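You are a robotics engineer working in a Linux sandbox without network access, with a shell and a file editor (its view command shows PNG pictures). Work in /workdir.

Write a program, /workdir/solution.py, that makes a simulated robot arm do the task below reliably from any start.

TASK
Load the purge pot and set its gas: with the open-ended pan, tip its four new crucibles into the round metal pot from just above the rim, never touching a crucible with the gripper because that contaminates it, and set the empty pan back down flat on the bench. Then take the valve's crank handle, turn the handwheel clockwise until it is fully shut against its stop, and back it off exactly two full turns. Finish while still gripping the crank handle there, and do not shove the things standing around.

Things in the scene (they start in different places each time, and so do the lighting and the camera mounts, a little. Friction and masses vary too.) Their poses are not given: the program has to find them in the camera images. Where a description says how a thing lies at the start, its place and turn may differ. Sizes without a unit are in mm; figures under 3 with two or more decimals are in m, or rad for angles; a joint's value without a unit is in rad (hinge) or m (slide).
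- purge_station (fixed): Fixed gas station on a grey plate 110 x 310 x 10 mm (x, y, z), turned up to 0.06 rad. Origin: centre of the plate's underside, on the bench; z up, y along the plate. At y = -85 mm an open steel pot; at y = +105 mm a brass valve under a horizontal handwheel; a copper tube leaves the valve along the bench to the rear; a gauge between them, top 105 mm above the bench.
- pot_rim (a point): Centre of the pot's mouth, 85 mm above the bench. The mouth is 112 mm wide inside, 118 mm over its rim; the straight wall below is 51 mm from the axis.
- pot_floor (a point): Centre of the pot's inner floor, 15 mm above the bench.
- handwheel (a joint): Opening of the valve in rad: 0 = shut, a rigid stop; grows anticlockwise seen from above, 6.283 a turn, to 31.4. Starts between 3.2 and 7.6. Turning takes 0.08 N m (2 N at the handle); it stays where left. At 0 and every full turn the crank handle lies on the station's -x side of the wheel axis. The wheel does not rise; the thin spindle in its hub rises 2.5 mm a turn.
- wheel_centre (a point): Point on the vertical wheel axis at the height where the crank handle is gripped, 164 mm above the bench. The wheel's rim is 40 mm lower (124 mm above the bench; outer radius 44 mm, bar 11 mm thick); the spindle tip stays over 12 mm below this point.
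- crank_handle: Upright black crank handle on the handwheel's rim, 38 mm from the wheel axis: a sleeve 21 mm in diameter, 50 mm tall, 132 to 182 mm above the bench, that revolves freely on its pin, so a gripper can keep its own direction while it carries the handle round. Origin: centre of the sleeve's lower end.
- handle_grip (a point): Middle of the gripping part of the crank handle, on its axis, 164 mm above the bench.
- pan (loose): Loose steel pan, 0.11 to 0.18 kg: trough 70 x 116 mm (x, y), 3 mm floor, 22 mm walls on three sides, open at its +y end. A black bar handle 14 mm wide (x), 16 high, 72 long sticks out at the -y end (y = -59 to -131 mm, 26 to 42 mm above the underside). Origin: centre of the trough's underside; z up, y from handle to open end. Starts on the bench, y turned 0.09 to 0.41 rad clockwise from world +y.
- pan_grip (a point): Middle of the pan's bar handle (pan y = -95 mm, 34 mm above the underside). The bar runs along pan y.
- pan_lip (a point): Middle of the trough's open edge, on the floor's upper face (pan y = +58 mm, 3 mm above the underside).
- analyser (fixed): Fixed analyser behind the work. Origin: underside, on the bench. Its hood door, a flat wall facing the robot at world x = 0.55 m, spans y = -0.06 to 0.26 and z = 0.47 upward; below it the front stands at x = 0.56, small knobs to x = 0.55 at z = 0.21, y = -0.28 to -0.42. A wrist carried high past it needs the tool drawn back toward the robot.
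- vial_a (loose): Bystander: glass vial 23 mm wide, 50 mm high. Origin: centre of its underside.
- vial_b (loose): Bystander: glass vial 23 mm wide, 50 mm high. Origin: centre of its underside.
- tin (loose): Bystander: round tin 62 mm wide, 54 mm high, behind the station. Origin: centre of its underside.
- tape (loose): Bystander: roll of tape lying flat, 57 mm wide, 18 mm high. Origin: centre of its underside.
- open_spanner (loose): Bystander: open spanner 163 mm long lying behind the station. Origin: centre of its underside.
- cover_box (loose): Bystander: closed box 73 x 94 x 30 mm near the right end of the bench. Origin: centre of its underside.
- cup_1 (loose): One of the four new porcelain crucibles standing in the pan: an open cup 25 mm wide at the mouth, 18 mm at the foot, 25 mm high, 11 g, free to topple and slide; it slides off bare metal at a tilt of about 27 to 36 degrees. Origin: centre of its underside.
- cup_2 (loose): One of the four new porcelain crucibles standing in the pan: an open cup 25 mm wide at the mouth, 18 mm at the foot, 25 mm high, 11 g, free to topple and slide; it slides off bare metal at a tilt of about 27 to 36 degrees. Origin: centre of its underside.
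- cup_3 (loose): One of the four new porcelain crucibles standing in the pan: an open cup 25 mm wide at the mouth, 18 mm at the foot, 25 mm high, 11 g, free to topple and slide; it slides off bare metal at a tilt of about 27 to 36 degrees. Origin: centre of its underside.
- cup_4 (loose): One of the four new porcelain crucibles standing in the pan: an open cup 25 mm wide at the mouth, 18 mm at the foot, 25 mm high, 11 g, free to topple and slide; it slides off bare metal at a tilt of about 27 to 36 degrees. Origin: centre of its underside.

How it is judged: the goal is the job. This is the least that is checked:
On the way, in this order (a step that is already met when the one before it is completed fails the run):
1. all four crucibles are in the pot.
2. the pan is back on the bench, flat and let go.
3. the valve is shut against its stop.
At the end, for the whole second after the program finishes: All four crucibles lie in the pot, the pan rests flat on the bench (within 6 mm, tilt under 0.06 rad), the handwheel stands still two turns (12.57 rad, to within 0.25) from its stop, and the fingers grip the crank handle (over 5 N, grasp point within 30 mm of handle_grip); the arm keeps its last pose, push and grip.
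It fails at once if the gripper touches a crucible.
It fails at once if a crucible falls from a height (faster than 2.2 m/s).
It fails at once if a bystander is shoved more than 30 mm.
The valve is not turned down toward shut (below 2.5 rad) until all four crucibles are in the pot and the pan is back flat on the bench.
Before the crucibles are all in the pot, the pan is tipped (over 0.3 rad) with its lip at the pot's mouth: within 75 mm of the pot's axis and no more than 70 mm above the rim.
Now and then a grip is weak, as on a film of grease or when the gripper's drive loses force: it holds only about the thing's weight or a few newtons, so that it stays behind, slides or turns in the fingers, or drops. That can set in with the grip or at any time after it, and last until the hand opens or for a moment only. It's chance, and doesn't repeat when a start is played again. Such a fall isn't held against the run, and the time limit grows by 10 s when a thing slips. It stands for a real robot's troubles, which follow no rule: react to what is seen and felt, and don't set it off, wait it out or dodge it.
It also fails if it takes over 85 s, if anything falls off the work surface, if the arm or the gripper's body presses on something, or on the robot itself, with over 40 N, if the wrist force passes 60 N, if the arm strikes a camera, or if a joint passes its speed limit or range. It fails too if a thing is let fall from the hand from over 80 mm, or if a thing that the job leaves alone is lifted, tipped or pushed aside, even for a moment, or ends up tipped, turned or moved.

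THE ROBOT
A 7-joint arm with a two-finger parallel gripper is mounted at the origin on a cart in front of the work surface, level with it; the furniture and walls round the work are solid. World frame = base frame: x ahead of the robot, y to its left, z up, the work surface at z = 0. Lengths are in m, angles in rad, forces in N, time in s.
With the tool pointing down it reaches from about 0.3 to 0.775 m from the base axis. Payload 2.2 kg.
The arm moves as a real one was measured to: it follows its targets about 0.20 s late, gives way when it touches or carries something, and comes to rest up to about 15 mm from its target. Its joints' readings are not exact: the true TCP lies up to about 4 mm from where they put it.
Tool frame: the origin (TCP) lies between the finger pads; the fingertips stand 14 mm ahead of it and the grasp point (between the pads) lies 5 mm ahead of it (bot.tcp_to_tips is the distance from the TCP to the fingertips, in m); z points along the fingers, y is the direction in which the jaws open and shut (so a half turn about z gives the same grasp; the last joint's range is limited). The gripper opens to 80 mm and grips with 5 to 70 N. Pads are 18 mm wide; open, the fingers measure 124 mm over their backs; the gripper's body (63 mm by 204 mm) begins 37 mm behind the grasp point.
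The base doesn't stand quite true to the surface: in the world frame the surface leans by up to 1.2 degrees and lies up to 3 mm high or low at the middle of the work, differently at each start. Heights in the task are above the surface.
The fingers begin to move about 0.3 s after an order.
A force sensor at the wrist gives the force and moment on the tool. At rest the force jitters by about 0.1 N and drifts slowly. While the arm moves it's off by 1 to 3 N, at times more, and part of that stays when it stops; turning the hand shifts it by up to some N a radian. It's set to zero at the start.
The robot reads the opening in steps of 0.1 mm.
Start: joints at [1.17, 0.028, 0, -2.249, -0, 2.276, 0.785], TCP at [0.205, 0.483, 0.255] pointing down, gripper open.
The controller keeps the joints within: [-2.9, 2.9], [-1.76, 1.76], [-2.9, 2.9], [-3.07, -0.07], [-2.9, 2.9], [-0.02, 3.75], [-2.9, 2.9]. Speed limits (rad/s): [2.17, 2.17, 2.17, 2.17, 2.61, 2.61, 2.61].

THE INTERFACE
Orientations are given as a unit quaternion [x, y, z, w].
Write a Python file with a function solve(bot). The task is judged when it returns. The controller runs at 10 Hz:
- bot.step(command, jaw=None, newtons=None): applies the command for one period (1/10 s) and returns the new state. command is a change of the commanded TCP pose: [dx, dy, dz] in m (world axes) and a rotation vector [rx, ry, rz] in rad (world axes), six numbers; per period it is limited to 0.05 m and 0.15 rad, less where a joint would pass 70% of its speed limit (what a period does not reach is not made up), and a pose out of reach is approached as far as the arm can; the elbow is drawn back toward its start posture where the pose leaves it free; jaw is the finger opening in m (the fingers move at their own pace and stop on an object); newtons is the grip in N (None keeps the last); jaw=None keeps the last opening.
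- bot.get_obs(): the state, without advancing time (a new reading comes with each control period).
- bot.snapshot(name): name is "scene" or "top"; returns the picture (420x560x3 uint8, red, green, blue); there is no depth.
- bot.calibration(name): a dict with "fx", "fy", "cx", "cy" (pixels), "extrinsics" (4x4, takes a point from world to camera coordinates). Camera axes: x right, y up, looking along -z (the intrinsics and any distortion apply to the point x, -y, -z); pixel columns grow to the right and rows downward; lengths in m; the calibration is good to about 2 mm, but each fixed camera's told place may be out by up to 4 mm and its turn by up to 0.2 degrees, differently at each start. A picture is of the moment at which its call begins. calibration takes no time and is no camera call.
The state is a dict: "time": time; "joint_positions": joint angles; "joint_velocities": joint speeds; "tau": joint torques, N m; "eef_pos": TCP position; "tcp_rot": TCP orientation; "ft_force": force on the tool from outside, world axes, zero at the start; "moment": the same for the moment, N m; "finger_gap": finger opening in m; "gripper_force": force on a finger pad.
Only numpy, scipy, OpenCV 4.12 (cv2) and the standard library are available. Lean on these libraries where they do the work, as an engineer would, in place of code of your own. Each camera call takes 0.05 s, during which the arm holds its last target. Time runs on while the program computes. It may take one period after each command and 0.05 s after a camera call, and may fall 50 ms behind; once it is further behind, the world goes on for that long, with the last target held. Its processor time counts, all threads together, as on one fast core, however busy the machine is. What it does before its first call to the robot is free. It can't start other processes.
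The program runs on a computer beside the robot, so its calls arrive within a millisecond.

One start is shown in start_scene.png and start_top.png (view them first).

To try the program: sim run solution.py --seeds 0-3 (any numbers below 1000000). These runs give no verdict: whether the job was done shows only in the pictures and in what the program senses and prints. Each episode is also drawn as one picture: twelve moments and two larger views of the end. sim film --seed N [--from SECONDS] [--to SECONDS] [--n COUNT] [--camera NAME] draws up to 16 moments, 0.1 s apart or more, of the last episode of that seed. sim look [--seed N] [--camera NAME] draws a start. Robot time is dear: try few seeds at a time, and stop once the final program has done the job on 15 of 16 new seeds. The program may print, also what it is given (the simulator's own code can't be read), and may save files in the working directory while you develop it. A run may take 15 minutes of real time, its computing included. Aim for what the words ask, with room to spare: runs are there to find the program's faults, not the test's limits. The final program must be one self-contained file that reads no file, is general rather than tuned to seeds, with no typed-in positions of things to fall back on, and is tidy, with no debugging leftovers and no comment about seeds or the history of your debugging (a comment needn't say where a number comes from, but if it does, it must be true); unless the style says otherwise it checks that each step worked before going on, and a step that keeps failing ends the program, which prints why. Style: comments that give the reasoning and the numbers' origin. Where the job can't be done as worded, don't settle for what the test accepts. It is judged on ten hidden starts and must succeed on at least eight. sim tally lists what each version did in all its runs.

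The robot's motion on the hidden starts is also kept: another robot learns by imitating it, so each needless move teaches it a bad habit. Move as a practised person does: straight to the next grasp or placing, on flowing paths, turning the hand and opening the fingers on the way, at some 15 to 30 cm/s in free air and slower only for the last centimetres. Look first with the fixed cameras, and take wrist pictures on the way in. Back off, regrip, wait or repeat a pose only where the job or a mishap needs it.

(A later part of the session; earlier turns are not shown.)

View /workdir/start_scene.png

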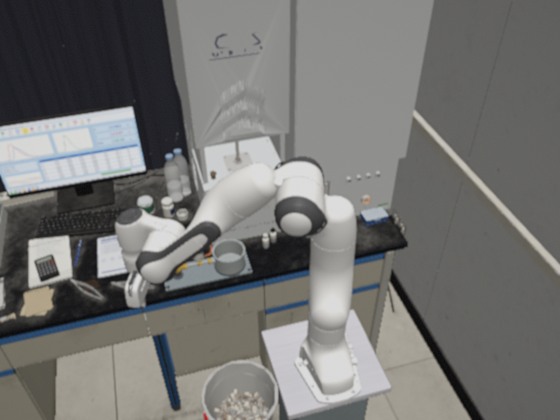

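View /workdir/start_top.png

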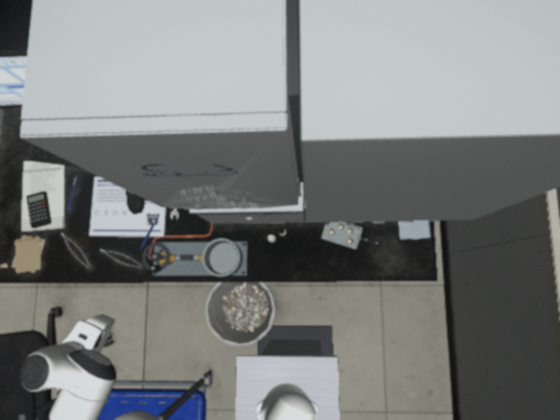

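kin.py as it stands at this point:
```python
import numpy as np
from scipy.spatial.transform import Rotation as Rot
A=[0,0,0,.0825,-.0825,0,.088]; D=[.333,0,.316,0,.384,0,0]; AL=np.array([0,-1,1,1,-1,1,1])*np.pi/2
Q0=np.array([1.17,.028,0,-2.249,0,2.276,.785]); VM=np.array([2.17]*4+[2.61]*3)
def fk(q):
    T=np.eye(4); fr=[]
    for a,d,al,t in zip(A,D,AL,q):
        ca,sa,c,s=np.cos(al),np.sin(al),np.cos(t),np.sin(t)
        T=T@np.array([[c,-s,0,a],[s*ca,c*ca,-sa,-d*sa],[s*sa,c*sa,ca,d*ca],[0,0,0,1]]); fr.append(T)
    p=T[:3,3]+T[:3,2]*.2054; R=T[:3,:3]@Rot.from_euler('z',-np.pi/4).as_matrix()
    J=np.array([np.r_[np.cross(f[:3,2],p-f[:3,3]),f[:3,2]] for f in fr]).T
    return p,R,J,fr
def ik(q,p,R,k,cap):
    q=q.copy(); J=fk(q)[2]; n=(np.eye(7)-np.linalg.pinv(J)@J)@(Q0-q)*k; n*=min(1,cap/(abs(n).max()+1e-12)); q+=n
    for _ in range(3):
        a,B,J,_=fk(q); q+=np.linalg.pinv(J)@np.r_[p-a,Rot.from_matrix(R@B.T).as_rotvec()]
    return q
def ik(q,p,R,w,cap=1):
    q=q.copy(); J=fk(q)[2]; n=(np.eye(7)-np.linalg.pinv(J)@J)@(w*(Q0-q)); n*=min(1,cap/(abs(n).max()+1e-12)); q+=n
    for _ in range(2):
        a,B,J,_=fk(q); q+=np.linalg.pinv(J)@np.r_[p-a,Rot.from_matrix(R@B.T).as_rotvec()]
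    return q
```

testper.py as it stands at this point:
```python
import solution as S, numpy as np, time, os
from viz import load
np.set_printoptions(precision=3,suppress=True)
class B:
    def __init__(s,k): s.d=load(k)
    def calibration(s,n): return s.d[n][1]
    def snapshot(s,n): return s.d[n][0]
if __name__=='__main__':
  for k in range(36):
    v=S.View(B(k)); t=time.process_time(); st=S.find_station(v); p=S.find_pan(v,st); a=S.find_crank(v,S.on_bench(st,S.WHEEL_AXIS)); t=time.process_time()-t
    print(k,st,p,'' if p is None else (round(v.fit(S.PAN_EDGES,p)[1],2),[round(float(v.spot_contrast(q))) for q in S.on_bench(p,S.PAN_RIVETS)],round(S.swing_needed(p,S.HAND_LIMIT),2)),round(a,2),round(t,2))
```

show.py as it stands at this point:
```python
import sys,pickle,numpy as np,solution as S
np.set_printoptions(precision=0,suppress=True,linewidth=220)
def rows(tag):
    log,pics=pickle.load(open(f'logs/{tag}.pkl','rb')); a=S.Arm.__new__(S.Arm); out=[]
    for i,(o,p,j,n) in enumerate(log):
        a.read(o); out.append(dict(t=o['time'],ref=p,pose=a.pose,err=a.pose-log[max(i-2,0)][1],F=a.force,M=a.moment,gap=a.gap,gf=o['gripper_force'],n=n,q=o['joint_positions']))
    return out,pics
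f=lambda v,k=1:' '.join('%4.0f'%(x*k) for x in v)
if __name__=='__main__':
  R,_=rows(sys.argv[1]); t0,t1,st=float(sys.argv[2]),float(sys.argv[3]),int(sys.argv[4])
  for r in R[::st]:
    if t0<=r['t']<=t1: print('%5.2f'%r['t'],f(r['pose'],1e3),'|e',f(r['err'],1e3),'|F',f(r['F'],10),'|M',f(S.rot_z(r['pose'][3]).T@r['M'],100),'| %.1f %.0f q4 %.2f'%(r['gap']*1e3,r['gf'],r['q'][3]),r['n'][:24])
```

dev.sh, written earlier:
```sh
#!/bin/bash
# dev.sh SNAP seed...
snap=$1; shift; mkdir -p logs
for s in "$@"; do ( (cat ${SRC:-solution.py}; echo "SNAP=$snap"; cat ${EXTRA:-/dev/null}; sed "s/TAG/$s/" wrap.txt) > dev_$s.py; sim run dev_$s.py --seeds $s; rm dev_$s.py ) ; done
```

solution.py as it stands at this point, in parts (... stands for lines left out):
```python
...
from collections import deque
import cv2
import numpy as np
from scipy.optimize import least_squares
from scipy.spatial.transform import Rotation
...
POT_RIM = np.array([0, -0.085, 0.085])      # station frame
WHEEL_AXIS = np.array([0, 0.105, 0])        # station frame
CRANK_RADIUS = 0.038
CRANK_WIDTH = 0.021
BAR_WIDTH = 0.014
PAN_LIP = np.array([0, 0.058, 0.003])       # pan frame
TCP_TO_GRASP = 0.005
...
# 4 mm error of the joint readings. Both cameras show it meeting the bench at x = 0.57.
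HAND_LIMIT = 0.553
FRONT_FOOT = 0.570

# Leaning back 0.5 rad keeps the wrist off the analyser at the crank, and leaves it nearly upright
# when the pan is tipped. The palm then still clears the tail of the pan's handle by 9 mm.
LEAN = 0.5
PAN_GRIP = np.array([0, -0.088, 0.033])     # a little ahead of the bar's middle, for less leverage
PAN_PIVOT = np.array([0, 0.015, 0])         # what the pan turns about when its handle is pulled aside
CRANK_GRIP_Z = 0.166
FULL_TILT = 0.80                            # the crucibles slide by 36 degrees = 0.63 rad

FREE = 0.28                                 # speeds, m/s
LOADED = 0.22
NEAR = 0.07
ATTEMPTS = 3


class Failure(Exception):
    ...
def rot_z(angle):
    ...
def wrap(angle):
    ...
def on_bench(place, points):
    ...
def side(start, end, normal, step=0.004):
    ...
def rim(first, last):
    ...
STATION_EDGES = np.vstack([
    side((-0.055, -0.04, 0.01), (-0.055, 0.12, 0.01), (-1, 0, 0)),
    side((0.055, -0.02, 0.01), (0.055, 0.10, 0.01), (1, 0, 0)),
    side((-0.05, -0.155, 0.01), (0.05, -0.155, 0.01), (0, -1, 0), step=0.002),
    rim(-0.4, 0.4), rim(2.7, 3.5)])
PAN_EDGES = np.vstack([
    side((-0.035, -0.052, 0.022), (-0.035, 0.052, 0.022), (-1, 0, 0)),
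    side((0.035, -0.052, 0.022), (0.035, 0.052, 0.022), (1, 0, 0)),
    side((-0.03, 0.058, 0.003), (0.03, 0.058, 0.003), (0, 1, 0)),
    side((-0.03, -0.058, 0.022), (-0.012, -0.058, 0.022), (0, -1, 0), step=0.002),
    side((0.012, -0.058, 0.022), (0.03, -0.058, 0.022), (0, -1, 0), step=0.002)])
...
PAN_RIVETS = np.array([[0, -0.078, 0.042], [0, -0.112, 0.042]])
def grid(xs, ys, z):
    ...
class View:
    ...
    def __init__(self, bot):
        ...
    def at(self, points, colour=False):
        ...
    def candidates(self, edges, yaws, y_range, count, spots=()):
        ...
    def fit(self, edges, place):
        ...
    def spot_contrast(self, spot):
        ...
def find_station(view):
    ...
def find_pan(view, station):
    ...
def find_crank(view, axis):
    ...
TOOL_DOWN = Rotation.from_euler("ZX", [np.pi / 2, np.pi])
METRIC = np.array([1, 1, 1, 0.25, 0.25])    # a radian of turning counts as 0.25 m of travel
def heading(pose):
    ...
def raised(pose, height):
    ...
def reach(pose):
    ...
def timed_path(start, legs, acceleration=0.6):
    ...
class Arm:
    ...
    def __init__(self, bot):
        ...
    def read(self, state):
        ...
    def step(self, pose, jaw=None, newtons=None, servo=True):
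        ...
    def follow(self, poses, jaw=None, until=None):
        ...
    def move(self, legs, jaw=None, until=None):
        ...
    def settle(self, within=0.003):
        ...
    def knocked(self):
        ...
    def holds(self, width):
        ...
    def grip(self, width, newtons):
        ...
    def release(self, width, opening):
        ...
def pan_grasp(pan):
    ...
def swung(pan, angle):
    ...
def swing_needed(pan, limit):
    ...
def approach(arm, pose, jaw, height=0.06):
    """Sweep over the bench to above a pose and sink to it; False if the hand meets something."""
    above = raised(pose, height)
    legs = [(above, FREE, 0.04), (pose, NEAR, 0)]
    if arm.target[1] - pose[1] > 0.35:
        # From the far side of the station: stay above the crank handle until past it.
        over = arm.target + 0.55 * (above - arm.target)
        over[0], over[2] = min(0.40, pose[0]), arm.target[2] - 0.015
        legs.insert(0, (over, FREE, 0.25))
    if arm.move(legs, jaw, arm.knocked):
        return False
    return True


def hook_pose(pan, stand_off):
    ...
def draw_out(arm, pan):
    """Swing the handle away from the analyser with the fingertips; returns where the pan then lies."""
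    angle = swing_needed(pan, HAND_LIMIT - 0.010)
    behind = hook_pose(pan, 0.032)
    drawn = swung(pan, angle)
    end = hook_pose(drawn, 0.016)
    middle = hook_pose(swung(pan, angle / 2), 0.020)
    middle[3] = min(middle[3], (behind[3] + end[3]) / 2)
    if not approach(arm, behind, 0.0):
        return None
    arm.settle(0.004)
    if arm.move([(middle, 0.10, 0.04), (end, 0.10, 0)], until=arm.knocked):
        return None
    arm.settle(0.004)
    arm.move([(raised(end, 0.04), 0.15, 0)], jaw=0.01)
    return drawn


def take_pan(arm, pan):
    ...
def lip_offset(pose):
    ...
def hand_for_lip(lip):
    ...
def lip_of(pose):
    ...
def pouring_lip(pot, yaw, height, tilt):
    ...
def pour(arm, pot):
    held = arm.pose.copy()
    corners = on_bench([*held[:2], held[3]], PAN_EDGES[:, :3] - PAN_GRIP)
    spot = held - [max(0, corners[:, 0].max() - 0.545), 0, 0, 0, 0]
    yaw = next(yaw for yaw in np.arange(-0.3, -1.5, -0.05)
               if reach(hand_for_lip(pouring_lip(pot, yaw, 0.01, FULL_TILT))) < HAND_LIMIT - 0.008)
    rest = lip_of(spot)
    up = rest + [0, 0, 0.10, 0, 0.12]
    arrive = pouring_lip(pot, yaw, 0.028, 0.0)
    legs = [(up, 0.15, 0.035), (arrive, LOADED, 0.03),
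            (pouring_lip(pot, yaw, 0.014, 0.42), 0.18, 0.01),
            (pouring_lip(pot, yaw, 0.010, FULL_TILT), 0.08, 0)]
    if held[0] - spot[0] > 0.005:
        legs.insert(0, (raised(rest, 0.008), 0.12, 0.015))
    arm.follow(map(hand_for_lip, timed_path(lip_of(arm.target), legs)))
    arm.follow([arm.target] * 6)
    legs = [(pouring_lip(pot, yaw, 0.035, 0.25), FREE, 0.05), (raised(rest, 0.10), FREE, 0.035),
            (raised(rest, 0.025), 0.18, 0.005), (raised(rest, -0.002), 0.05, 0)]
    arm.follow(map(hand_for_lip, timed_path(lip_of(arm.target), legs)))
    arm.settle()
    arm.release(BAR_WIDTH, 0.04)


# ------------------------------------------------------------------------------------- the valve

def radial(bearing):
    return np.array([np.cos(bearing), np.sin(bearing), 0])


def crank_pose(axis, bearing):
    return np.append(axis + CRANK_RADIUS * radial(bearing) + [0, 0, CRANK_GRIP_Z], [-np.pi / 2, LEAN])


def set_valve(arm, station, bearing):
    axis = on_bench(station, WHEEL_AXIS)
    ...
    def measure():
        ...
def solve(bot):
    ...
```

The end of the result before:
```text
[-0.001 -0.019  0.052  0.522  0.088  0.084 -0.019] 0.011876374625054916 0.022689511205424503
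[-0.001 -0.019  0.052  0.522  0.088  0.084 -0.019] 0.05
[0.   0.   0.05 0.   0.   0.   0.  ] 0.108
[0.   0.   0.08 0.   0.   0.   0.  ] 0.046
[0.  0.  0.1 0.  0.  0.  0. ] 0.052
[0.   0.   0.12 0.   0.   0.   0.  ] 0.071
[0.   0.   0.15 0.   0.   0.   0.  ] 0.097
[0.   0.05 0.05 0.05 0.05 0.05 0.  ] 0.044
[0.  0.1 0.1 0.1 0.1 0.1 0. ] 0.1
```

```bash
cd /workdir; cat > emu.py <<'E'
from kin import *; import solution as S, pickle, os, itertools
from testper import B
np.set_printoptions(precision=2,suppress=True,linewidth=200)
if not os.path.exists('starts.pkl'):
    o=[]
    for k in range(36):
        v=S.View(B(k)); st=S.find_station(v); o.append((st,S.find_pan(v,st),S.find_crank(v,S.on_bench(st,S.WHEEL_AXIS))))
    pickle.dump(o,open('starts.pkl','wb'))
starts=pickle.load(open('starts.pkl','rb'))
W=np.array([0,0,.08,0,0,0,0])
def run(q,poses):
    qs=[q]
    for p in poses:
        R=(S.heading(p)*S.TOOL_DOWN).as_matrix(); qs.append(ik(qs[-1],p[:3]-.005*R[:,2],R,W))
    qs=np.array(qs); return qs[-1],[(abs(np.diff(qs,axis=0))*10/VM).max(),abs(qs[:,2]).max(),abs(qs[-1,2]),-qs[:,3].min(),len(poses)/10,max(S.reach(p) for p in poses)]
if __name__=='__main__':
  home=np.array([.205,.483,.25,-.4,0])
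  for x,y,z,lean,v2 in [(.40,.08,.235,.27,.28),(.44,.1,.23,0,.28),(.44,.1,.23,0,.22),(.44,.15,.22,0,.25),(.46,.15,.22,0,.25),(.46,.15,.22,-.1,.25),(.45,.2,.225,0,.25)]:
    r=[]
    for st,pan,a in starts[::2]:
        a=S.swing_needed(pan,S.HAND_LIMIT); g=S.pan_grasp(S.swung(pan,a)) if a<=.2 else S.hook_pose(pan,.032)
        over=np.array([x,y,z,min(-.4,g[3]*.6),lean])
        r.append(run(Q0,S.timed_path(home,[(over,.28,.2),(S.raised(g,.06),v2,.04),(g,.07,0)]))[1])
    print(x,y,z,lean,v2,np.max(r,0),np.mean(r,0))
E
python3 emu.py
```

```text
0.4 0.08 0.235 0.27 0.28 [1.25 1.19 0.64 2.84 4.5  0.56] [0.88 1.05 0.52 2.82 4.08 0.54]
0.44 0.1 0.23 0 0.28 [0.73 0.72 0.43 2.67 4.6  0.56] [0.59 0.59 0.26 2.63 4.12 0.55]
0.44 0.1 0.23 0 0.22 [0.57 0.66 0.38 2.67 5.1  0.56] [0.46 0.56 0.22 2.63 4.51 0.55]
0.44 0.15 0.22 0 0.25 [0.59 0.64 0.38 2.68 4.9  0.56] [0.49 0.52 0.23 2.62 4.31 0.55]
0.46 0.15 0.22 0 0.25 [0.56 0.57 0.34 2.64 4.9  0.56] [0.46 0.48 0.2  2.57 4.34 0.56]
0.46 0.15 0.22 -0.1 0.25 [0.6  0.54 0.33 2.63 4.9  0.56] [0.48 0.46 0.18 2.55 4.36 0.56]
0.45 0.2 0.225 0 0.25 [0.56 0.58 0.36 2.67 4.9  0.56] [0.46 0.47 0.21 2.59 4.36 0.55]
```

```bash
cd /workdir; python3 - <<'E'
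s=open('solution.py').read()
s=s.replace('''        # From the far side of the station: stay above the crank handle until past it.
        over = arm.target + 0.55 * (above - arm.target)
        over[0], over[2] = min(0.40, pose[0]), arm.target[2] - 0.015
        legs.insert(0, (over, FREE, 0.25))
    if arm.move(legs, jaw, arm.knocked):
        return False
    return True
''','''        # From the far side of the station. Passing above the crank handle, upright and well out
        # from the base, keeps the shoulder from swinging round.
        over = np.array([0.44, pose[1] + 0.6 * (arm.target[1] - pose[1]), 0.23, min(-0.4, 0.6 * pose[3]), 0])
        legs.insert(0, (over, FREE, 0.2))
    return not arm.move(legs, jaw, arm.knocked)
''').replace("FREE = 0.28 ","FREE = 0.25 ").replace("[0, -0.088, 0.033]","[0, -0.085, 0.034]")
s=s.replace('''(raised(rest, -0.002), 0.05, 0)]
    arm.follow(map(hand_for_lip, timed_path(lip_of(arm.target), legs)))
    arm.settle()
''','''(raised(rest, -0.015), 0.04, 0)]
    print("touch", arm.follow(map(hand_for_lip, timed_path(lip_of(arm.target), legs)), until=lambda: arm.pose[2] < spot[2] + 0.02 and arm.turn.inv().apply(arm.moment)[0] > -0.08), arm.pose - spot)
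    arm.target[2] = arm.pose[2]
''')
s=s[:s.index('def crank_pose')]+'''class Valve:
    """Carries the crank handle round. Bearings are about the wheel's axis and count whole turns."""

    def __init__(self, arm, station):
        self.arm = arm
        self.axis = on_bench(station, WHEEL_AXIS)
        self.centre = None                  # of the circle that the gripping hand describes
        self.shut = station[2] + np.pi      # until the stop has been felt, where it should be
        self.bearing = self.shut + 5.4      # the middle of the 3.2 to 7.6 rad it starts in
        self.lean = next(lean for lean in np.arange(0.15, 1.0, 0.05)
                         if reach(self.hand(self.axis + [CRANK_RADIUS, 0, 0], lean)) < HAND_LIMIT)

    @staticmethod
    def hand(point, lean):
        """The jaws open along y, so that the hand's narrow side faces the analyser."""
        return np.array([point[0], point[1], CRANK_GRIP_Z, -np.pi / 2, lean])

    def look(self, view):
        self.bearing += wrap(find_crank(view, self.axis) - self.bearing)

    def grasp_pose(self):
        return self.hand(self.axis + CRANK_RADIUS * radial(self.bearing), self.lean)

    def close(self):
        arm = self.arm
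        self.no_load = arm.force
        if not arm.grip(CRANK_WIDTH, 50):
            return False
        if self.centre is None:
            self.centre = arm.pose[:3] - CRANK_RADIUS * radial(self.bearing)
        self.give = arm.pose[:3] - self.centre - CRANK_RADIUS * radial(self.bearing)
        self.give[2] = 0
        self.rate = 0.0
        return True

    def drive(self, aim, rate):
        """One period of heading for a bearing that moves at rate per period; returns the resistance."""
        arm = self.arm
        # The target lies on the circle where the hand will be when it takes effect; any further
        # lead goes along the tangent, as a chord would only strain against the wheel's bearing.
        soon = self.bearing + 2.5 * rate
        lead = np.clip(CRANK_RADIUS * (aim - soon), -0.03, 0.03)
        point = self.centre + CRANK_RADIUS * radial(soon) + lead * radial(soon + np.pi / 2) + self.give
        arm.step(np.append(point, [-np.pi / 2, self.lean]), servo=False)
        offset = arm.pose[:3] - self.centre
        self.rate = wrap(np.arctan2(offset[1], offset[0]) - self.bearing)
        self.bearing += self.rate
        force, tangent = arm.force - self.no_load, radial(self.bearing + np.pi / 2)
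        # Yield to every force that does not turn the wheel (the arm is up to 2000 N/m stiff).
        self.give = 0.9 * self.give + 0.0002 * (force - (force @ tangent) * tangent)
        return force @ tangent

    def wind_shut(self):
        """Turn clockwise until the stop is felt; False if the grip is lost first."""
        aim, rate, stalled = self.bearing, 0.0, 0
        for _ in range(120):
            rate = min(rate + 0.06, 0.26, 0.07 + 0.2 * max(0, self.bearing - 2.5 * rate - self.shut))
            aim = max(aim - rate, self.bearing - 1.3)
            resistance = self.drive(aim, max(min(self.rate, 0), -rate))
            if not self.arm.holds(CRANK_WIDTH):
                return False
            stalled = stalled + 1 if resistance > 6 and self.rate > -0.015 else 0
            if stalled == 2:
                if abs(self.bearing - self.shut) > 0.4:
                    raise Failure("the handwheel jams away from its stop")
                print("stop", self.bearing - self.shut, resistance)
                self.shut = self.bearing
                return True
        raise Failure("the valve's stop was not reached")

    def back_off(self):
        """Turn to two full turns from the stop and hold still there; False if the grip is lost."""
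        goal = self.shut + 4 * np.pi
        aim, rate = self.bearing, 0.0
        for _ in range(120):
            left = goal - self.bearing - 2 * self.rate
            if left < 0.02:
                break
            rate = min(rate + 0.06, 0.26, 0.03 + 0.25 * left)
            aim = min(aim + rate, self.bearing + 1.3)
            self.drive(aim, min(max(self.rate, 0), rate))
            if not self.arm.holds(CRANK_WIDTH):
                return False
        aim = goal + 0.5 * (aim - goal)
        for _ in range(15):
            self.drive(aim, 0)
            print(round(self.bearing - goal, 3), end=" ")


def set_valve(arm, station, view):
    valve = Valve(arm, station)
    valve.look(view)
    grasp = valve.grasp_pose()
    above = grasp + [-0.015, 0, 0.06, 0, 0]
    clear = arm.target + [-0.005, 0, 0.10, 0, -0.1]
    near = above + [0, -0.08, 0.005, 0.1, 0]
    near[0] = min(0.5 * (near[0] + valve.axis[0]), 0.46)
    arm.move([(clear, FREE, 0.06), (near, FREE, 0.06), (above, FREE, 0.035), (grasp, NEAR, 0)], 0.055)
    print("grip", valve.close(), arm.gap, arm.pose - grasp, valve.lean)
    print(valve.wind_shut() and valve.back_off())


def solve(bot):
    np.set_printoptions(precision=3, suppress=True)
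    view = View(bot)
    station = find_station(view)
    pan = find_pan(view, station)
    arm = Arm(bot)
    print(station, pan, swing_needed(pan, HAND_LIMIT))
    print("take", take_pan(arm, pan), arm.gap, arm.state["time"])
    pour(arm, on_bench(station, POT_RIM))
    print("poured", arm.state["time"])
    set_valve(arm, station, view)
'''
open('solution.py','w').write(s)
E
./dev.sh 0 18; python3 show.py 18 0 99 2
```

```text
seed 18: ran (34.66 s, 0.11 s of it while the program computed)
  peaks (forces smoothed over 0.04 s; joint_speed as a share of its limit): {'wrist_N': 10.16, 'joint_speed': 0.57}
  printed:
    [ 0.456  0.271 -0.053] [ 0.475 -0.154 -0.037] 0.22
    take True 0.013446999999999999 9.5583
    touch True [ 0.002 -0.     0.002  0.     0.006]
    poured 17.7583
    grip True 0.020227 [ 0.005 -0.003 -0.002 -0.004  0.006] 0.15
    stop -0.023811939479651212 10.036583048477391
    -0.195 -0.133 -0.133 -0.133 -0.133 -0.133 -0.133 -0.133 -0.132 -0.133 -0.133 -0.133 -0.133 -0.133 -0.133 None
seed 18 drawn, picture: /workdir/pics/film_41_18.png
1 run
 0.26  205  483  250 -401    1 |e   -2    3    0    3    0 |F   -3   -0   -0 |M    0    1    1 | 80.5 0 q4 -2.25 move<approach<draw_out
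 0.46  208  481  249 -408   -1 |e    1    1   -1   -4   -2 |F   -9    4    7 |M    2    5    1 | 80.5 0 q4 -2.25 move<approach<draw_out
 0.66  224  466  244 -437  -14 |e    3    3   -5  -14  -15 |F  -16   -1    5 |M    5   10   -0 | 64.7 0 q4 -2.27 move<approach<draw_out
 0.86  254  433  242 -473  -18 |e    6    4   -5  -12  -19 |F    0    9   -5 |M    2    2    1 | 44.9 0 q4 -2.32 move<approach<draw_out
 1.06  284  391  243 -514   -9 |e    6    0   -1  -11   -9 |F    6  -13    8 |M   -0   -2    1 | 24.9 0 q4 -2.39 move<approach<draw_out
 1.26  309  350  243 -552   -1 |e    2   -2    1   -7   -2 |F   10   -1    7 |M   -1   -0   -0 | 4.9 0 q4 -2.45 move<approach<draw_out
 1.46  335  312  239 -591    3 |e   -2   -2    1   -4    2 |F   -9    5   -2 |M   -1    2   -1 | 0.5 0 q4 -2.48 move<approach<draw_out
 1.66  364  273  234 -633   11 |e   -0   -1   -0   -3    2 |F    6    3   -5 |M    1   -0    1 | 0.5 0 q4 -2.50 move<approach<draw_out
 1.86  389  232  228 -678   24 |e    1   -2   -0   -3    2 |F    6   -3   16 |M    2   -1   -1 | 0.5 0 q4 -2.52 move<approach<draw_out
 2.06  410  189  222 -721   44 |e    1   -2    0   -0    3 |F  -10  -13    2 |M    2   -1   -0 | 0.5 0 q4 -2.55 move<approach<draw_out
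 2.26  427  145  215 -762   70 |e   -1   -3    2    6    2 |F  -11    5    7 |M    1   -0   -2 | 0.5 0 q4 -2.58 move<approach<draw_out
 2.46  439  101  208 -804  105 |e   -4   -4    5   12    3 |F    1   12   12 |M   -0   -1   -1 | 0.5 0 q4 -2.60 move<approach<draw_out
 2.66  450   60  197 -856  151 |e   -5   -1    5    7   10 |F    6    4    2 |M   -1    2   -1 | 0.5 0 q4 -2.62 move<approach<draw_out
 2.86  459   18  182 -908  197 |e   -4    2    3    3   12 |F   12    5    8 |M    3    0   -0 | 0.5 0 q4 -2.62 move<approach<draw_out
 3.06  463  -26  166 -958  244 |e   -6    2    0    1   10 |F    8    7   12 |M   -1    1    0 | 0.5 0 q4 -2.62 move<approach<draw_out
 3.26  467  -71  154 -1007  290 |e   -8    0    1   -0    7 |F    3    0   14 |M   -3    2   -1 | 0.5 0 q4 -2.59 move<approach<draw_out
 3.46  476 -117  144 -1051  337 |e   -5   -1    5    3    5 |F    6    9   12 |M    1    2   -1 | 0.5 0 q4 -2.53 move<approach<draw_out
 3.66  484 -160  130 -1095  374 |e   -3    0    3    6   -6 |F    2    7    4 |M   -0    2   -0 | 0.5 0 q4 -2.45 move<approach<draw_out
 3.86  490 -202  113 -1144  415 |e   -3    2    0    5  -14 |F   -1    8    6 |M   -1    3   -1 | 0.5 0 q4 -2.36 move<approach<draw_out
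 4.06  496 -242   99 -1186  461 |e   -3    2   -1    6  -13 |F   -5    9    3 |M   -1   -6   -5 | 0.5 0 q4 -2.27 move<approach<draw_out
 4.26  500 -263   78 -1208  488 |e   -1    1    1    5   -8 |F    6   -5   -9 |M   -3   -4   -5 | 0.5 0 q4 -2.21 move<approach<draw_out
 4.46  504 -263   56 -1214  499 |e    2    4   -2    3   -1 |F    2   -2   -1 |M    0    5   -1 | 0.5 0 q4 -2.17 move<approach<draw_out
 4.66  506 -263   41 -1215  502 |e    3    4   -3    2    2 |F    7    2   -5 |M    1    3   -1 | 0.5 0 q4 -2.15 move<approach<draw_out
 4.86  505 -266   33 -1215  500 |e    2    1   -1    2   -0 |F    4    1   -0 |M   -3    2   -2 | 0.5 0 q4 -2.14 settle<draw_out<take_pan
 5.06  505 -267   32 -1214  504 |e    2   -0   -2    3    4 |F    2   -3   -2 |M   -0    1   -1 | 0.5 0 q4 -2.14 move<draw_out<take_pan
 5.26  504 -268   32 -1182  509 |e    5   -1   -2   -7    9 |F    3    2   -4 |M    2    4   -1 | 0.5 0 q4 -2.14 move<draw_out<take_pan
 5.46  501 -272   31 -1114  499 |e    8   -4   -3  -13   -1 |F   -0    6   -5 |M    6    2   -1 | 0.5 0 q4 -2.14 move<draw_out<take_pan
 5.66  494 -272   29 -1035  498 |e    7   -5   -5   -8   -2 |F   17   -0    8 |M   12    3   -3 | 0.5 0 q4 -2.14 move<draw_out<take_pan
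 5.86  485 -271   29 -958  500 |e    4   -4   -5   -6    0 |F    2    2    6 |M    2    3   -1 | 0.5 0 q4 -2.16 move<draw_out<take_pan
 6.06  478 -269   31 -881  499 |e    2   -2   -3   -3   -1 |F    2    6   -1 |M   -0    2   -2 | 0.5 0 q4 -2.17 move<draw_out<take_pan
 6.26  473 -268   33 -803  499 |e    2   -0   -1   -1   -1 |F   -1    7   -6 |M    2    1   -3 | 0.5 0 q4 -2.18 move<draw_out<take_pan
 6.46  468 -267   33 -726  500 |e    1    0   -1   -1    0 |F    4   -0    5 |M    2    1   -3 | 0.5 0 q4 -2.18 move<draw_out<take_pan
 6.66  462 -266   33 -650  500 |e   -0    1   -1   -1   -0 |F    9   -3    7 |M    1    1   -1 | 0.5 0 q4 -2.18 move<draw_out<take_pan
 6.86  457 -264   33 -573  499 |e   -2    2   -1   -1   -1 |F    5   -1   -4 |M   -0    1   -3 | 0.5 0 q4 -2.18 move<draw_out<take_pan
 7.06  452 -262   34 -496  498 |e   -3    3    0   -0   -2 |F    1    1   -4 |M   -0    2   -2 | 0.5 0 q4 -2.18 move<draw_out<take_pan
 7.26  450 -262   36 -419  499 |e   -2    3    2    0   -1 |F   -1   -5    4 |M   -2    1   -1 | 0.5 0 q4 -2.17 move<draw_out<take_pan
 7.46  448 -263   37 -359  499 |e   -1    1    3  -10   -1 |F    4    3    2 |M   -1   -0   -2 | 0.5 0 q4 -2.16 move<draw_out<take_pan
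 7.66  447 -263   39 -336  500 |e   -1    1    3    1    0 |F    3   -0   -0 |M   -3    3   -1 | 0.5 0 q4 -2.16 move<draw_out<take_pan
 7.86  449 -265   48 -315  506 |e    1   -0   -6   22    6 |F    5   -1   -3 |M   -3    5   -0 | 9.6 0 q4 -2.15 move<draw_out<take_pan
 8.06  453 -268   67 -312  509 |e    4   -3   -5   26    9 |F   11   -4   -0 |M   -1    2   -1 | 9.9 0 q4 -2.15 move<approach<take_pan
 8.26  452 -264   77 -322  510 |e    5   -2    3   15   10 |F   -2   -8   12 |M   -4   -3   -4 | 9.9 0 q4 -2.17 move<approach<take_pan
 8.46  444 -243   67 -323  511 |e   -0   -1    3   15   11 |F   -0    4   -5 |M    2    6    1 | 25.8 0 q4 -2.22 move<approach<take_pan
 8.66  437 -232   51 -326  491 |e   -5    2    7   12   -9 |F   -5    5    2 |M   -1    6    0 | 45.7 0 q4 -2.25 move<approach<take_pan
 8.86  436 -230   40 -341  487 |e   -6    4    6   -4  -13 |F    6    1   -5 |M   -2    3   -0 | 49.9 0 q4 -2.25 grip<take_pan
 9.06  436 -231   35 -349  492 |e   -6    3    1  -12   -8 |F    0    2   -0 |M   -3    4    0 | 43.8 0 q4 -2.25 grip<take_pan
 9.26  438 -233   36 -345  497 |e   -4    0    2   -8   -3 |F    2    0    4 |M   -3    2   -1 | 24.3 0 q4 -2.24 grip<take_pan
 9.46  440 -233   36 -342  498 |e   -2    0    2   -5   -2 |F   -2   -4   -7 |M  -14    3   -2 | 13.4 70 q4 -2.24 grip<take_pan
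 9.66  441 -233   36 -343  500 |e   -1    1    2   -6    0 |F   -2   -2   -0 |M  -14    9    1 | 13.4 70 q4 -2.24 pour
 9.86  441 -233   37 -344  504 |e   -1    1    0   -7    1 |F   -5    1  -14 |M  -26    5    0 | 13.4 70 q4 -2.24 pour
10.06  443 -235   43 -344  519 |e    2   -1  -12   -5  -10 |F   -2    1  -17 |M  -31    2   -2 | 13.4 70 q4 -2.23 pour
10.26  444 -237   66 -338  558 |e    3   -3  -11    2   -3 |F    3   -6  -25 |M  -30    1   -2 | 13.4 70 q4 -2.23 pour
10.46  444 -239   99 -321  593 |e    4   -6   -2   20   -1 |F    7  -17   -9 |M  -29   -1   -5 | 13.4 70 q4 -2.23 pour
10.66  443 -224  119 -315  610 |e    6   -5    1   24    2 |F    4  -11   -8 |M  -36   -6   -8 | 13.6 70 q4 -2.27 pour
10.86  437 -183  123 -321  625 |e    5    0   -1   13   29 |F   16   -2  -16 |M  -29    4   -0 | 13.4 70 q4 -2.35 pour
11.06  431 -137  125 -319  599 |e    5    4   -3    8   23 |F    3   -3  -19 |M  -30    2   -1 | 13.6 70 q4 -2.45 pour
11.26  423  -94  132 -315  566 |e    3    5   -1    5    9 |F    5    9   -6 |M  -26    2   -2 | 13.4 70 q4 -2.54 pour
11.46  414  -54  138 -312  542 |e    0    3    2    1    4 |F    2   -1   -4 |M  -27    3   -1 | 13.4 70 q4 -2.62 pour
11.66  406  -13  142 -307  517 |e   -1    1    1   -0   -1 |F   -1    4   -0 |M  -20    3   -1 | 13.4 70 q4 -2.68 pour
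11.86  402   16  147 -308  475 |e   -2   -0    1   -7   -9 |F   -9   13  -19 |M  -18    4   -1 | 13.6 70 q4 -2.71 pour
12.06  403   30  157 -312  388 |e   -1    0    1  -12    3 |F    0    1  -10 |M  -21    2   -0 | 13.4 70 q4 -2.72 pour
12.26  404   37  171 -308  249 |e   -2   -1    0   -8    4 |F   -3  -13  -17 |M  -18   -3   -0 | 13.6 70 q4 -2.72 pour
12.46  405   47  183 -306  112 |e   -4   -0   -1   -6    5 |F   -7    5  -14 |M  -14    1   -0 | 13.4 70 q4 -2.71 pour
12.66  407   55  192 -307   27 |e   -5    0    1   -7    4 |F   -1   -2  -18 |M   -6    4    1 | 13.4 70 q4 -2.68 pour
12.86  410   57  201 -308  -42 |e   -3   -3    3   -8   -2 |F   10  -15  -13 |M   -7   -2    2 | 13.4 70 q4 -2.65 pour
13.06  411   63  208 -307 -105 |e   -4   -3    5   -7   -3 |F   -1   -4   -6 |M   -4   -2    1 | 13.4 70 q4 -2.61 pour
13.26  413   72  212 -304 -166 |e   -4   -1    3   -4   -1 |F    2   -3   -2 |M   -0    1    1 | 13.4 70 q4 -2.58 pour
13.46  416   80  216 -302 -227 |e   -3    0    2   -2    0 |F   -1    0   -8 |M    1   -1    2 | 13.4 70 q4 -2.53 pour
13.66  419   88  219 -301 -277 |e   -2    1    0   -1   11 |F    2    2  -10 |M    5   -0    1 | 13.4 70 q4 -2.49 pour
13.86  422   90  219 -302 -292 |e    1    1   -0   -2    8 |F   -1   -1  -13 |M    4   -1    1 | 13.4 70 q4 -2.47 pour
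14.06  423   88  218 -302 -297 |e    1   -0   -1   -2    3 |F   -1   -7  -11 |M    2   -1    2 | 13.4 70 q4 -2.46 pour
14.26  423   88  219 -301 -297 |e    1    0   -1   -1    3 |F    1   -7  -12 |M    2   -1    2 | 13.4 70 q4 -2.46 pour
14.46  423   86  219 -306 -292 |e    2   -0    0   -6   -5 |F   -3   -1   -6 |M    3    7   -1 | 13.4 70 q4 -2.46 pour
14.66  427   78  212 -311 -210 |e    9    1   -3  -11  -16 |F   -2   16  -22 |M    5   -6    1 | 13.4 70 q4 -2.50 pour
14.86  421   58  199 -308  -26 |e    9   -0   -6   -8  -12 |F    2   10  -10 |M   -0   -1   -1 | 13.4 70 q4 -2.59 pour
15.06  411   31  191 -306  136 |e    2   -7   -1   -5  -24 |F    7  -20   -5 |M  -10    1    1 | 13.4 70 q4 -2.69 pour
15.26  405    4  185 -303  248 |e   -5   -5    4    1  -15 |F   -6   11  -23 |M   -7    6    1 | 13.4 70 q4 -2.72 pour
15.46  405  -35  180 -305  315 |e  -10    2    7    6   -2 |F  -14    7   -8 |M  -10    8    2 | 13.4 70 q4 -2.72 pour
15.66  411  -81  170 -314  357 |e  -10    5    6    5   -6 |F   -4    3  -38 |M  -14    5    0 | 13.4 70 q4 -2.66 pour
15.86  422 -132  160 -326  400 |e   -6    3    6    1   -8 |F  -10   -1   -6 |M  -16    2   -2 | 13.4 70 q4 -2.54 pour
16.06  431 -183  149 -335  443 |e   -3    2    4   -0  -11 |F    1   -3   -4 |M  -21   -1   -3 | 13.4 70 q4 -2.42 pour
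16.26  436 -219  133 -342  474 |e   -3   -0   -1   -2  -13 |F    0   -8  -12 |M  -26   -0   -3 | 13.4 70 q4 -2.32 pour
16.46  439 -231  108 -342  495 |e   -1    1   -1    1   -4 |F    4   -2   -7 |M  -24    0   -3 | 13.4 70 q4 -2.27 pour
16.66  441 -229   77 -339  511 |e    1    4    2    3   11 |F   -1   -7  -15 |M  -18    3   -1 | 13.4 70 q4 -2.24 pour
16.86  442 -230   53 -340  504 |e    1    3   -3    2    4 |F   -4   -9  -20 |M  -22    4    0 | 13.4 70 q4 -2.23 pour
17.06  442 -233   44 -341  502 |e    1    0   -4    1    3 |F    2   -2  -10 |M  -21    3   -0 | 13.4 70 q4 -2.22 pour
17.26  442 -234   41 -342  505 |e    2   -1    1    0    5 |F    2   -3  -10 |M  -17    2   -2 | 13.4 70 q4 -2.22 pour
17.46  443 -233   36 -341  508 |e    2    0    4    2    8 |F   -9   -5   40 |M   54    3   13 | 13.4 70 q4 -2.22 release<pour
17.66  444 -233   37 -342  515 |e    4    0   -1    1   16 |F   -1   -2   -2 |M  -10    4    2 | 13.4 70 q4 -2.22 release<pour
17.86  446 -232   37 -342  519 |e    6    1   -1    1   20 |F    3    2    3 |M   -1    3   -0 | 29.3 0 q4 -2.22 move<set_valve
18.06  446 -234   38 -333  512 |e    5   -1   -3   10   16 |F    0   -1   -7 |M   -4    6    1 | 39.8 0 q4 -2.22 move<set_valve
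18.26  448 -240   54 -331  480 |e    9   -7   -9   12    6 |F   -7  -17   -2 |M   -9    2   -1 | 53.6 0 q4 -2.22 move<set_valve
18.46  450 -239   95 -349  438 |e   13   -9  -10    0    6 |F    8  -19   -8 |M  -10   -3   -3 | 55.0 0 q4 -2.26 move<set_valve
18.66  447 -216  135 -390  412 |e   10   -3    2   -2   14 |F   13  -21   14 |M   -6   -3   -2 | 55.0 0 q4 -2.35 move<set_valve
18.86  440 -174  153 -463  389 |e    4    5    5    4   17 |F   -4   -3   -5 |M    1    4    1 | 55.0 0 q4 -2.45 move<set_valve
19.06  437 -133  156 -548  342 |e   -1    4   -0   14   -9 |F    5  -10   -1 |M   -3    3    0 | 55.0 0 q4 -2.54 move<set_valve
19.26  437  -93  161 -643  311 |e   -1    2   -3   14  -19 |F   13    1  -14 |M   -4    2    1 | 55.0 0 q4 -2.61 move<set_valve
19.46  439  -51  172 -746  300 |e    0    2    0    6   -9 |F   13    2    4 |M   -2   -2    1 | 55.0 0 q4 -2.66 move<set_valve
19.66  439   -7  182 -853  295 |e   -1    4    2   -6    7 |F   -5  -11    6 |M    1    1   -1 | 55.0 0 q4 -2.69 move<set_valve
19.86  438   34  189 -946  267 |e   -3    3    2   -4   -0 |F   -9   -7   -6 |M   -1    1    0 | 55.0 0 q4 -2.71 move<set_valve
20.06  436   72  195 -1039  238 |e   -6    0    0   -2   -8 |F   -1    1    2 |M   -2    1   -1 | 55.0 0 q4 -2.71 move<set_valve
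20.26  436  112  203 -1133  229 |e   -7   -2   -1   -1    4 |F   -4    2    2 |M   -0    0   -2 | 55.0 0 q4 -2.69 move<set_valve
20.46  437  153  214 -1227  220 |e   -7   -3    3    1   16 |F   -1   -8    5 |M    1    2   -1 | 55.0 0 q4 -2.64 move<set_valve
20.66  437  194  225 -1321  196 |e   -7   -3    6    1   13 |F   -3    4  -23 |M    1    0    0 | 55.0 0 q4 -2.57 move<set_valve
20.86  439  236  230 -1412  176 |e   -6   -3    4    2   12 |F   -7   -3    6 |M    3    0    1 | 55.0 0 q4 -2.48 move<set_valve
21.06  437  281  230 -1490  159 |e   -3   -3    2    3    7 |F   -7    1   -8 |M    5    4   -1 | 55.0 0 q4 -2.40 move<set_valve
21.26  431  319  227 -1540  148 |e   -2   -1    0    3   -2 |F   -8    8    8 |M   -0   11    1 | 55.0 0 q4 -2.33 move<set_valve
21.46  432  336  216 -1567  144 |e   -1   -2    1   -2   -6 |F   -3  -10    5 |M    1   10   -0 | 55.0 0 q4 -2.29 move<set_valve
21.66  436  337  197 -1577  131 |e   -0   -5    1   -7  -19 |F    2   -6    8 |M   -0    3   -3 | 55.0 0 q4 -2.26 move<set_valve
21.86  442  339  180 -1577  134 |e    2   -3   -2   -7  -16 |F    5   -3   -1 |M    4    3   -1 | 55.0 0 q4 -2.25 move<set_valve
22.06  444  341  168 -1575  138 |e    0   -1   -1   -4  -12 |F    4   -0   -4 |M    2    5   -1 | 55.0 0 q4 -2.25 grip<close<set_valve
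22.26  445  343  164 -1572  142 |e    1    0   -2   -2   -8 |F    4   -1   -2 |M    1    4   -0 | 55.0 0 q4 -2.25 grip<close<set_valve
22.46  446  343  164 -1571  149 |e    2    1   -2    0   -1 |F    8    3    2 |M    2    3   -1 | 39.3 0 q4 -2.25 grip<close<set_valve
22.66  449  340  164 -1575  154 |e    5   -2   -2   -4    4 |F  -28  -21   48 |M  -71  -10  -20 | 20.2 50 q4 -2.25 grip<close<set_valve
22.86  449  340  164 -1573  158 |e    5   -3   -2   -3    8 |F   -9  -26   32 |M  -20  -35   -8 | 20.2 50 q4 -2.25 drive<wind_shut<set_valv
23.06  449  340  164 -1573  161 |e    2   -1    0   -3   11 |F   -4  -37   33 |M  -17  -57  -10 | 20.2 50 q4 -2.25 drive<wind_shut<set_valv
23.26  447  341  164 -1572  162 |e   11   -4   -2   -1   12 |F    3  -68   26 |M    2 -106  -18 | 20.2 50 q4 -2.25 drive<wind_shut<set_valv
23.46  436  351  163 -1562  160 |e   15   -1   -3    8   10 |F    8  -40    3 |M   17  -42   -9 | 20.2 50 q4 -2.26 drive<wind_shut<set_valv
23.66  428  373  164 -1560  167 |e   10   -6   -3   11   17 |F   10  -27  -16 |M    6  -50   -9 | 20.2 50 q4 -2.24 drive<wind_shut<set_valv
23.86  433  392  164 -1556  167 |e   -3   -8   -2   15   17 |F  -33  -23  -13 |M  -87  -25   -7 | 20.2 50 q4 -2.17 drive<wind_shut<set_valv
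24.06  449  407  164 -1568  167 |e   -7   -4   -1    3   17 |F  -31   -6   -4 |M  -89    4    1 | 20.2 50 q4 -2.09 drive<wind_shut<set_valv
24.26  471  411  164 -1580  171 |e   -7   -1    0   -9   21 |F  -29   20    4 |M  -74   20    3 | 20.2 50 q4 -2.03 drive<wind_shut<set_valv
24.46  491  402  165 -1582  174 |e   -4    1    0  -11   24 |F  -26    6   18 |M  -75    4    0 | 20.2 50 q4 -1.99 drive<wind_shut<set_valv
24.66  502  387  165 -1582  168 |e   -3    5    0  -11   18 |F  -78   -8   55 |M -179  -28   -6 | 20.2 50 q4 -1.99 drive<wind_shut<set_valv
24.86  505  374  165 -1581  161 |e    1   13   -1  -10   11 |F  -25   36   26 |M  -79   62    5 | 20.2 50 q4 -2.01 drive<wind_shut<set_valv
25.06  502  359  165 -1581  162 |e    5   18   -3  -10   12 |F    3   36   18 |M  -23   77    7 | 20.2 50 q4 -2.06 drive<wind_shut<set_valv
25.26  492  345  164 -1583  167 |e   14   16   -4  -12   17 |F   39   13   11 |M   51   30    0 | 20.2 50 q4 -2.12 drive<wind_shut<set_valv
25.46  475  337  164 -1576  163 |e   19    9   -4   -5   13 |F   43  -25    5 |M   73  -47   -8 | 20.2 50 q4 -2.19 drive<wind_shut<set_valv
25.66  455  338  164 -1569  155 |e   19   -1   -4    2    5 |F   24  -73   23 |M   25 -147  -21 | 20.2 50 q4 -2.24 drive<wind_shut<set_valv
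25.86  436  351  163 -1567  151 |e   12   -5   -4    3    1 |F   -2  -46    6 |M   -6  -76  -12 | 20.2 50 q4 -2.26 drive<wind_shut<set_valv
26.06  429  367  163 -1566  157 |e    8   -3   -4    5    7 |F   24  -15  -32 |M   56  -41   -6 | 20.2 50 q4 -2.25 drive<wind_shut<set_valv
26.26  428  375  164 -1562  160 |e    1   -6   -3    8   10 |F  -12  -22   -8 |M  -32  -63   -7 | 20.2 50 q4 -2.23 drive<wind_shut<set_valv
26.46  428  376  164 -1561  155 |e   -2  -11   -2   10    5 |F  -40  -73   12 |M  -97 -143  -19 | 20.2 50 q4 -2.22 drive<wind_shut<set_valv
26.66  428  376  164 -1562  153 |e   -2  -17   -2    8    3 |F  -39  -87   12 |M  -76 -163  -21 | 20.2 50 q4 -2.22 drive<back_off<set_valve
26.86  429  376  163 -1563  153 |e    1    3   -2    7    3 |F  -51    3   23 |M -100   31   -0 | 20.2 50 q4 -2.22 drive<back_off<set_valve
27.06  428  373  163 -1569  158 |e    3   12   -3    2    8 |F  -40   33   18 |M  -75   78    8 | 20.2 50 q4 -2.23 drive<back_off<set_valve
27.26  431  359  163 -1578  162 |e    7   15   -4   -7   12 |F  -26   25   -1 |M  -55   66    5 | 20.2 50 q4 -2.26 drive<back_off<set_valve
27.46  446  341  164 -1581  161 |e    1   13   -3  -10   11 |F    2   54  -36 |M  -15  125   13 | 20.2 50 q4 -2.26 drive<back_off<set_valve
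27.66  466  335  164 -1581  166 |e   -6    5   -3  -11   16 |F  -27    3  -27 |M  -74   -1    2 | 20.2 50 q4 -2.23 drive<back_off<set_valve
27.86  484  340  164 -1582  168 |e   -8   -3   -1  -11   18 |F  -13  -18   -6 |M  -54  -58   -7 | 20.2 50 q4 -2.16 drive<back_off<set_valve
28.06  499  354  165 -1581  170 |e   -5   -6    0  -11   20 |F  -17  -32   -7 |M  -54  -47   -5 | 20.2 50 q4 -2.09 drive<back_off<set_valve
28.26  504  373  165 -1565  172 |e   -1   -9    1    5   22 |F    2  -35    2 |M  -16  -62   -8 | 20.2 50 q4 -2.03 drive<back_off<set_valve
28.46  499  392  165 -1560  174 |e    3   -8    1   11   24 |F   28  -29    2 |M   17  -63   -8 | 20.2 50 q4 -2.00 drive<back_off<set_valve
28.66  486  406  165 -1560  168 |e    7   -5    0   11   18 |F  -12  -68   49 |M  -31 -167  -22 | 20.2 50 q4 -1.99 drive<back_off<set_valve
28.86  472  411  164 -1564  161 |e   15   -0   -1    7   11 |F   31  -19   24 |M   57  -38   -5 | 20.2 50 q4 -2.02 drive<back_off<set_valve
29.06  456  410  164 -1566  157 |e   18    5   -3    4    7 |F   31   14    9 |M   65   -2   -1 | 20.2 50 q4 -2.07 drive<back_off<set_valve
29.26  440  401  164 -1564  157 |e   16   14   -3    6    7 |F   -1   47   10 |M    4   79   10 | 20.2 50 q4 -2.14 drive<back_off<set_valve
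29.46  430  384  163 -1572  154 |e   10   19   -4   -1    4 |F  -28   53   -6 |M  -68   80    8 | 20.2 50 q4 -2.21 drive<back_off<set_valve
29.66  430  362  163 -1580  149 |e    1   18   -4   -9   -1 |F  -70   20   26 |M -140   37    2 | 20.2 50 q4 -2.25 drive<back_off<set_valve
29.86  446  341  164 -1582  154 |e   -2   10   -3  -11    4 |F  -10   45  -36 |M  -14  121   12 | 20.2 50 q4 -2.26 drive<back_off<set_valve
30.06  465  335  164 -1582  163 |e   -5    6   -3  -11   13 |F  -24  -11  -15 |M  -74  -15   -2 | 20.2 50 q4 -2.23 drive<back_off<set_valve
30.26  483  339  164 -1582  167 |e   -8   -3   -1  -11   17 |F   -9  -17  -15 |M  -62  -44   -6 | 20.2 50 q4 -2.17 drive<back_off<set_valve
30.46  498  352  165 -1581  169 |e   -6   -6    0  -11   19 |F  -24  -23   -6 |M  -58  -44   -6 | 20.2 50 q4 -2.09 drive<back_off<set_valve
30.66  504  371  165 -1566  171 |e   -2   -9    1    5   21 |F    5  -35   -5 |M  -19  -62   -8 | 20.2 50 q4 -2.03 drive<back_off<set_valve
30.86  500  390  165 -1560  174 |e    3   -8    1   11   24 |F   21  -27   13 |M   18  -63   -7 | 20.2 50 q4 -2.00 drive<back_off<set_valve
31.06  487  405  165 -1561  169 |e    7   -5    0   10   19 |F   -7  -66   54 |M  -31 -155  -20 | 20.2 50 q4 -1.99 drive<back_off<set_valve
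31.26  474  411  164 -1566  161 |e   14   -1   -1    5   11 |F   27  -16   25 |M   55  -37   -4 | 20.2 50 q4 -2.01 drive<back_off<set_valve
31.46  457  410  164 -1569  156 |e   18    5   -3    2    6 |F   37   -6    9 |M   68  -11   -1 | 20.2 50 q4 -2.06 drive<back_off<set_valve
31.66  442  402  164 -1568  155 |e   17   13   -4    3    5 |F   12   41    7 |M   10   73    9 | 20.2 50 q4 -2.13 drive<back_off<set_valve
31.86  432  389  163 -1572  151 |e   12   16   -4   -1    1 |F    3   23    5 |M   26   34    3 | 20.2 50 q4 -2.19 drive<back_off<set_valve
32.06  429  381  163 -1579  149 |e    9   15   -4   -8   -1 |F   -4   20   -1 |M  -11   30    3 | 20.2 50 q4 -2.21 drive<back_off<set_valve
32.26  429  381  163 -1579  149 |e    3   11   -3   -8   -1 |F   -6   24    1 |M  -14   31    4 | 20.2 50 q4 -2.21 drive<back_off<set_valve
32.46  429  381  163 -1579  149 |e    2   11   -3   -8   -1 |F   -6   23    2 |M  -13   32    4 | 20.2 50 q4 -2.21 drive<back_off<set_valve
32.66  429  381  163 -1579  149 |e    3   11   -3   -8   -1 |F   -5   23    3 |M  -14   31    4 | 20.2 50 q4 -2.21 drive<back_off<set_valve
32.86  429  381  163 -1579  149 |e    3   11   -3   -8   -1 |F   -5   24    3 |M  -14   30    3 | 20.2 50 q4 -2.21 drive<back_off<set_valve
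33.06  429  381  163 -1579  149 |e    3   11   -3   -8   -1 |F   -6   24    2 |M  -13   31    2 | 20.2 50 q4 -2.21 drive<back_off<set_valve
33.26  429  381  163 -1579  149 |e    3   11   -3   -8   -1 |F   -5   24    2 |M  -14   31    3 | 20.2 50 q4 -2.21 drive<back_off<set_valve
```

```bash
cd /workdir; python3 - <<'E'
s=open('solution.py').read()
a=s.index("        goal = self.shut + 4 * np.pi"); b=s.index("def set_valve")
s=s[:a]+'''        goal = self.shut + 4 * np.pi
        aim, rate, still = self.bearing, 0.0, 0
        for _ in range(140):
            left = goal - self.bearing - 2 * self.rate
            if abs(left) > 0.05:
                rate = np.clip(0.22 * left + 0.02 * np.sign(left), -0.1, min(rate + 0.06, 0.26))
            else:
                rate = 0.0
            aim = min(aim + rate, self.bearing + 1.3)
            self.drive(aim, np.clip(self.rate, 0, max(rate, 0)))
            if not self.arm.holds(CRANK_WIDTH):
                return False
            if left < 0.8: print(round(self.bearing - goal, 3), end=" ")
            still = still + 1 if abs(goal - self.bearing) < 0.08 and abs(self.rate) < 0.006 else 0
            if still == 3:
                for _ in range(10):
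                    self.arm.step(self.arm.target, servo=False)
                print("|", self.arm.pose[1] - self.centre[1] - CRANK_RADIUS * np.sin(self.bearing))
                return True
        raise Failure("the handwheel does not come to rest two turns from its stop")


'''+s[b:]
s=s.replace("[(middle, 0.10, 0.04), (end, 0.10, 0)]","[(middle, 0.17, 0.04), (end, 0.17, 0)]").replace("    arm.settle(0.004)\n    arm.move([(raised(end, 0.04), 0.15, 0)], jaw=0.01)","    arm.move([(raised(end, 0.04), 0.15, 0)], jaw=0.01)")
open('solution.py','w').write(s)
E
./dev.sh 6 19 14 1 25 2>&1
```

```text
seed 19: ran (37.08 s, 0.13 s of it while the program computed)
  peaks (forces smoothed over 0.04 s; joint_speed as a share of its limit): {'wrist_N': 25.38, 'joint_speed': 0.58}
  printed:
    [ 0.464  0.202 -0.055] [ 0.541 -0.2   -0.025] 0.76
    take True 0.013446999999999999 10.2333
    touch True [0.002 0.001 0.008 0.002 0.002]
    poured 19.5333
    grip True 0.020227 [ 0.005 -0.004 -0.002 -0.004  0.01 ] 0.15
    stop -0.015138887678867174 8.124402233150702
    -0.785 -0.579 -0.341 -0.248 -0.205 -0.201 -0.2 -0.187 -0.129 -0.083 -0.044 -0.023 -0.017 -0.017 -0.017 | 0.00013114893032635912
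    True
seed 19 drawn, picture: /workdir/pics/film_42_19.png
1 run
seed 14: ran (37.38 s, 0.07 s of it while the program computed)
  peaks (forces smoothed over 0.04 s; joint_speed as a share of its limit): {'wrist_N': 9.72, 'joint_speed': 0.58}
  printed:
    [0.473 0.238 0.045] [ 0.564 -0.206 -0.542] 0.46
    take True 0.01356 9.075
    touch True [ 0.003 -0.     0.003  0.002  0.007]
    poured 19.275
    grip True 0.020227 [ 0.003  0.    -0.003  0.002  0.007] 0.15
    stop 0.011454430673233595 8.292879944841419
    -0.87 -0.663 -0.497 -0.382 -0.305 -0.25 -0.187 -0.153 -0.12 -0.086 -0.053 -0.026 -0.009 -0.008 -0.007 -0.007 | -1.5457302598152452e-05
    True
seed 14 drawn, picture: /workdir/pics/film_43_14.png
1 run
seed 1: ran (34.91 s, 0.11 s of it while the program computed)
  peaks (forces smoothed over 0.04 s; joint_speed as a share of its limit): {'wrist_N': 9.82, 'joint_speed': 0.65}
  printed:
    [0.455 0.29  0.058] [ 0.497 -0.078 -0.221] 0.24
    take True 0.01356 8.7083
    touch True [ 0.001 -0.     0.004  0.001  0.005]
    poured 17.1583
    grip True 0.020227 [ 0.005 -0.002 -0.002 -0.004  0.013] 0.15
    stop -0.013302855239518241 7.986177259314671
    -0.706 -0.525 -0.392 -0.298 -0.234 -0.17 -0.14 -0.118 -0.099 -0.076 -0.049 -0.014 -0.004 -0.004 -0.004 -0.004 | 5.877073122581805e-05
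    True
seed 1 drawn, picture: /workdir/pics/film_44_1.png
1 run
seed 25: ran (34.9 s, 0.1 s of it while the program computed)
  peaks (forces smoothed over 0.04 s; joint_speed as a share of its limit): {'wrist_N': 21.01, 'joint_speed': 0.7}
  printed:
    [ 0.508  0.148 -0.015] [ 0.538 -0.247 -0.528] 0.28
    take True 0.01356 8.9
    touch True [ 0.002 -0.001  0.005  0.002  0.004]
    poured 18.0
    grip True 0.019436 [-0.002 -0.     0.001  0.005 -0.001] 0.6000000000000002
    stop -0.17321961120934892 9.974660349726513
    -0.848 -0.598 -0.467 -0.351 -0.257 -0.177 -0.096 0.022 0.065 0.068 0.068 0.068 | 0.00015173592007202297
    True
seed 25 drawn, picture: /workdir/pics/film_45_25.png
1 run
```

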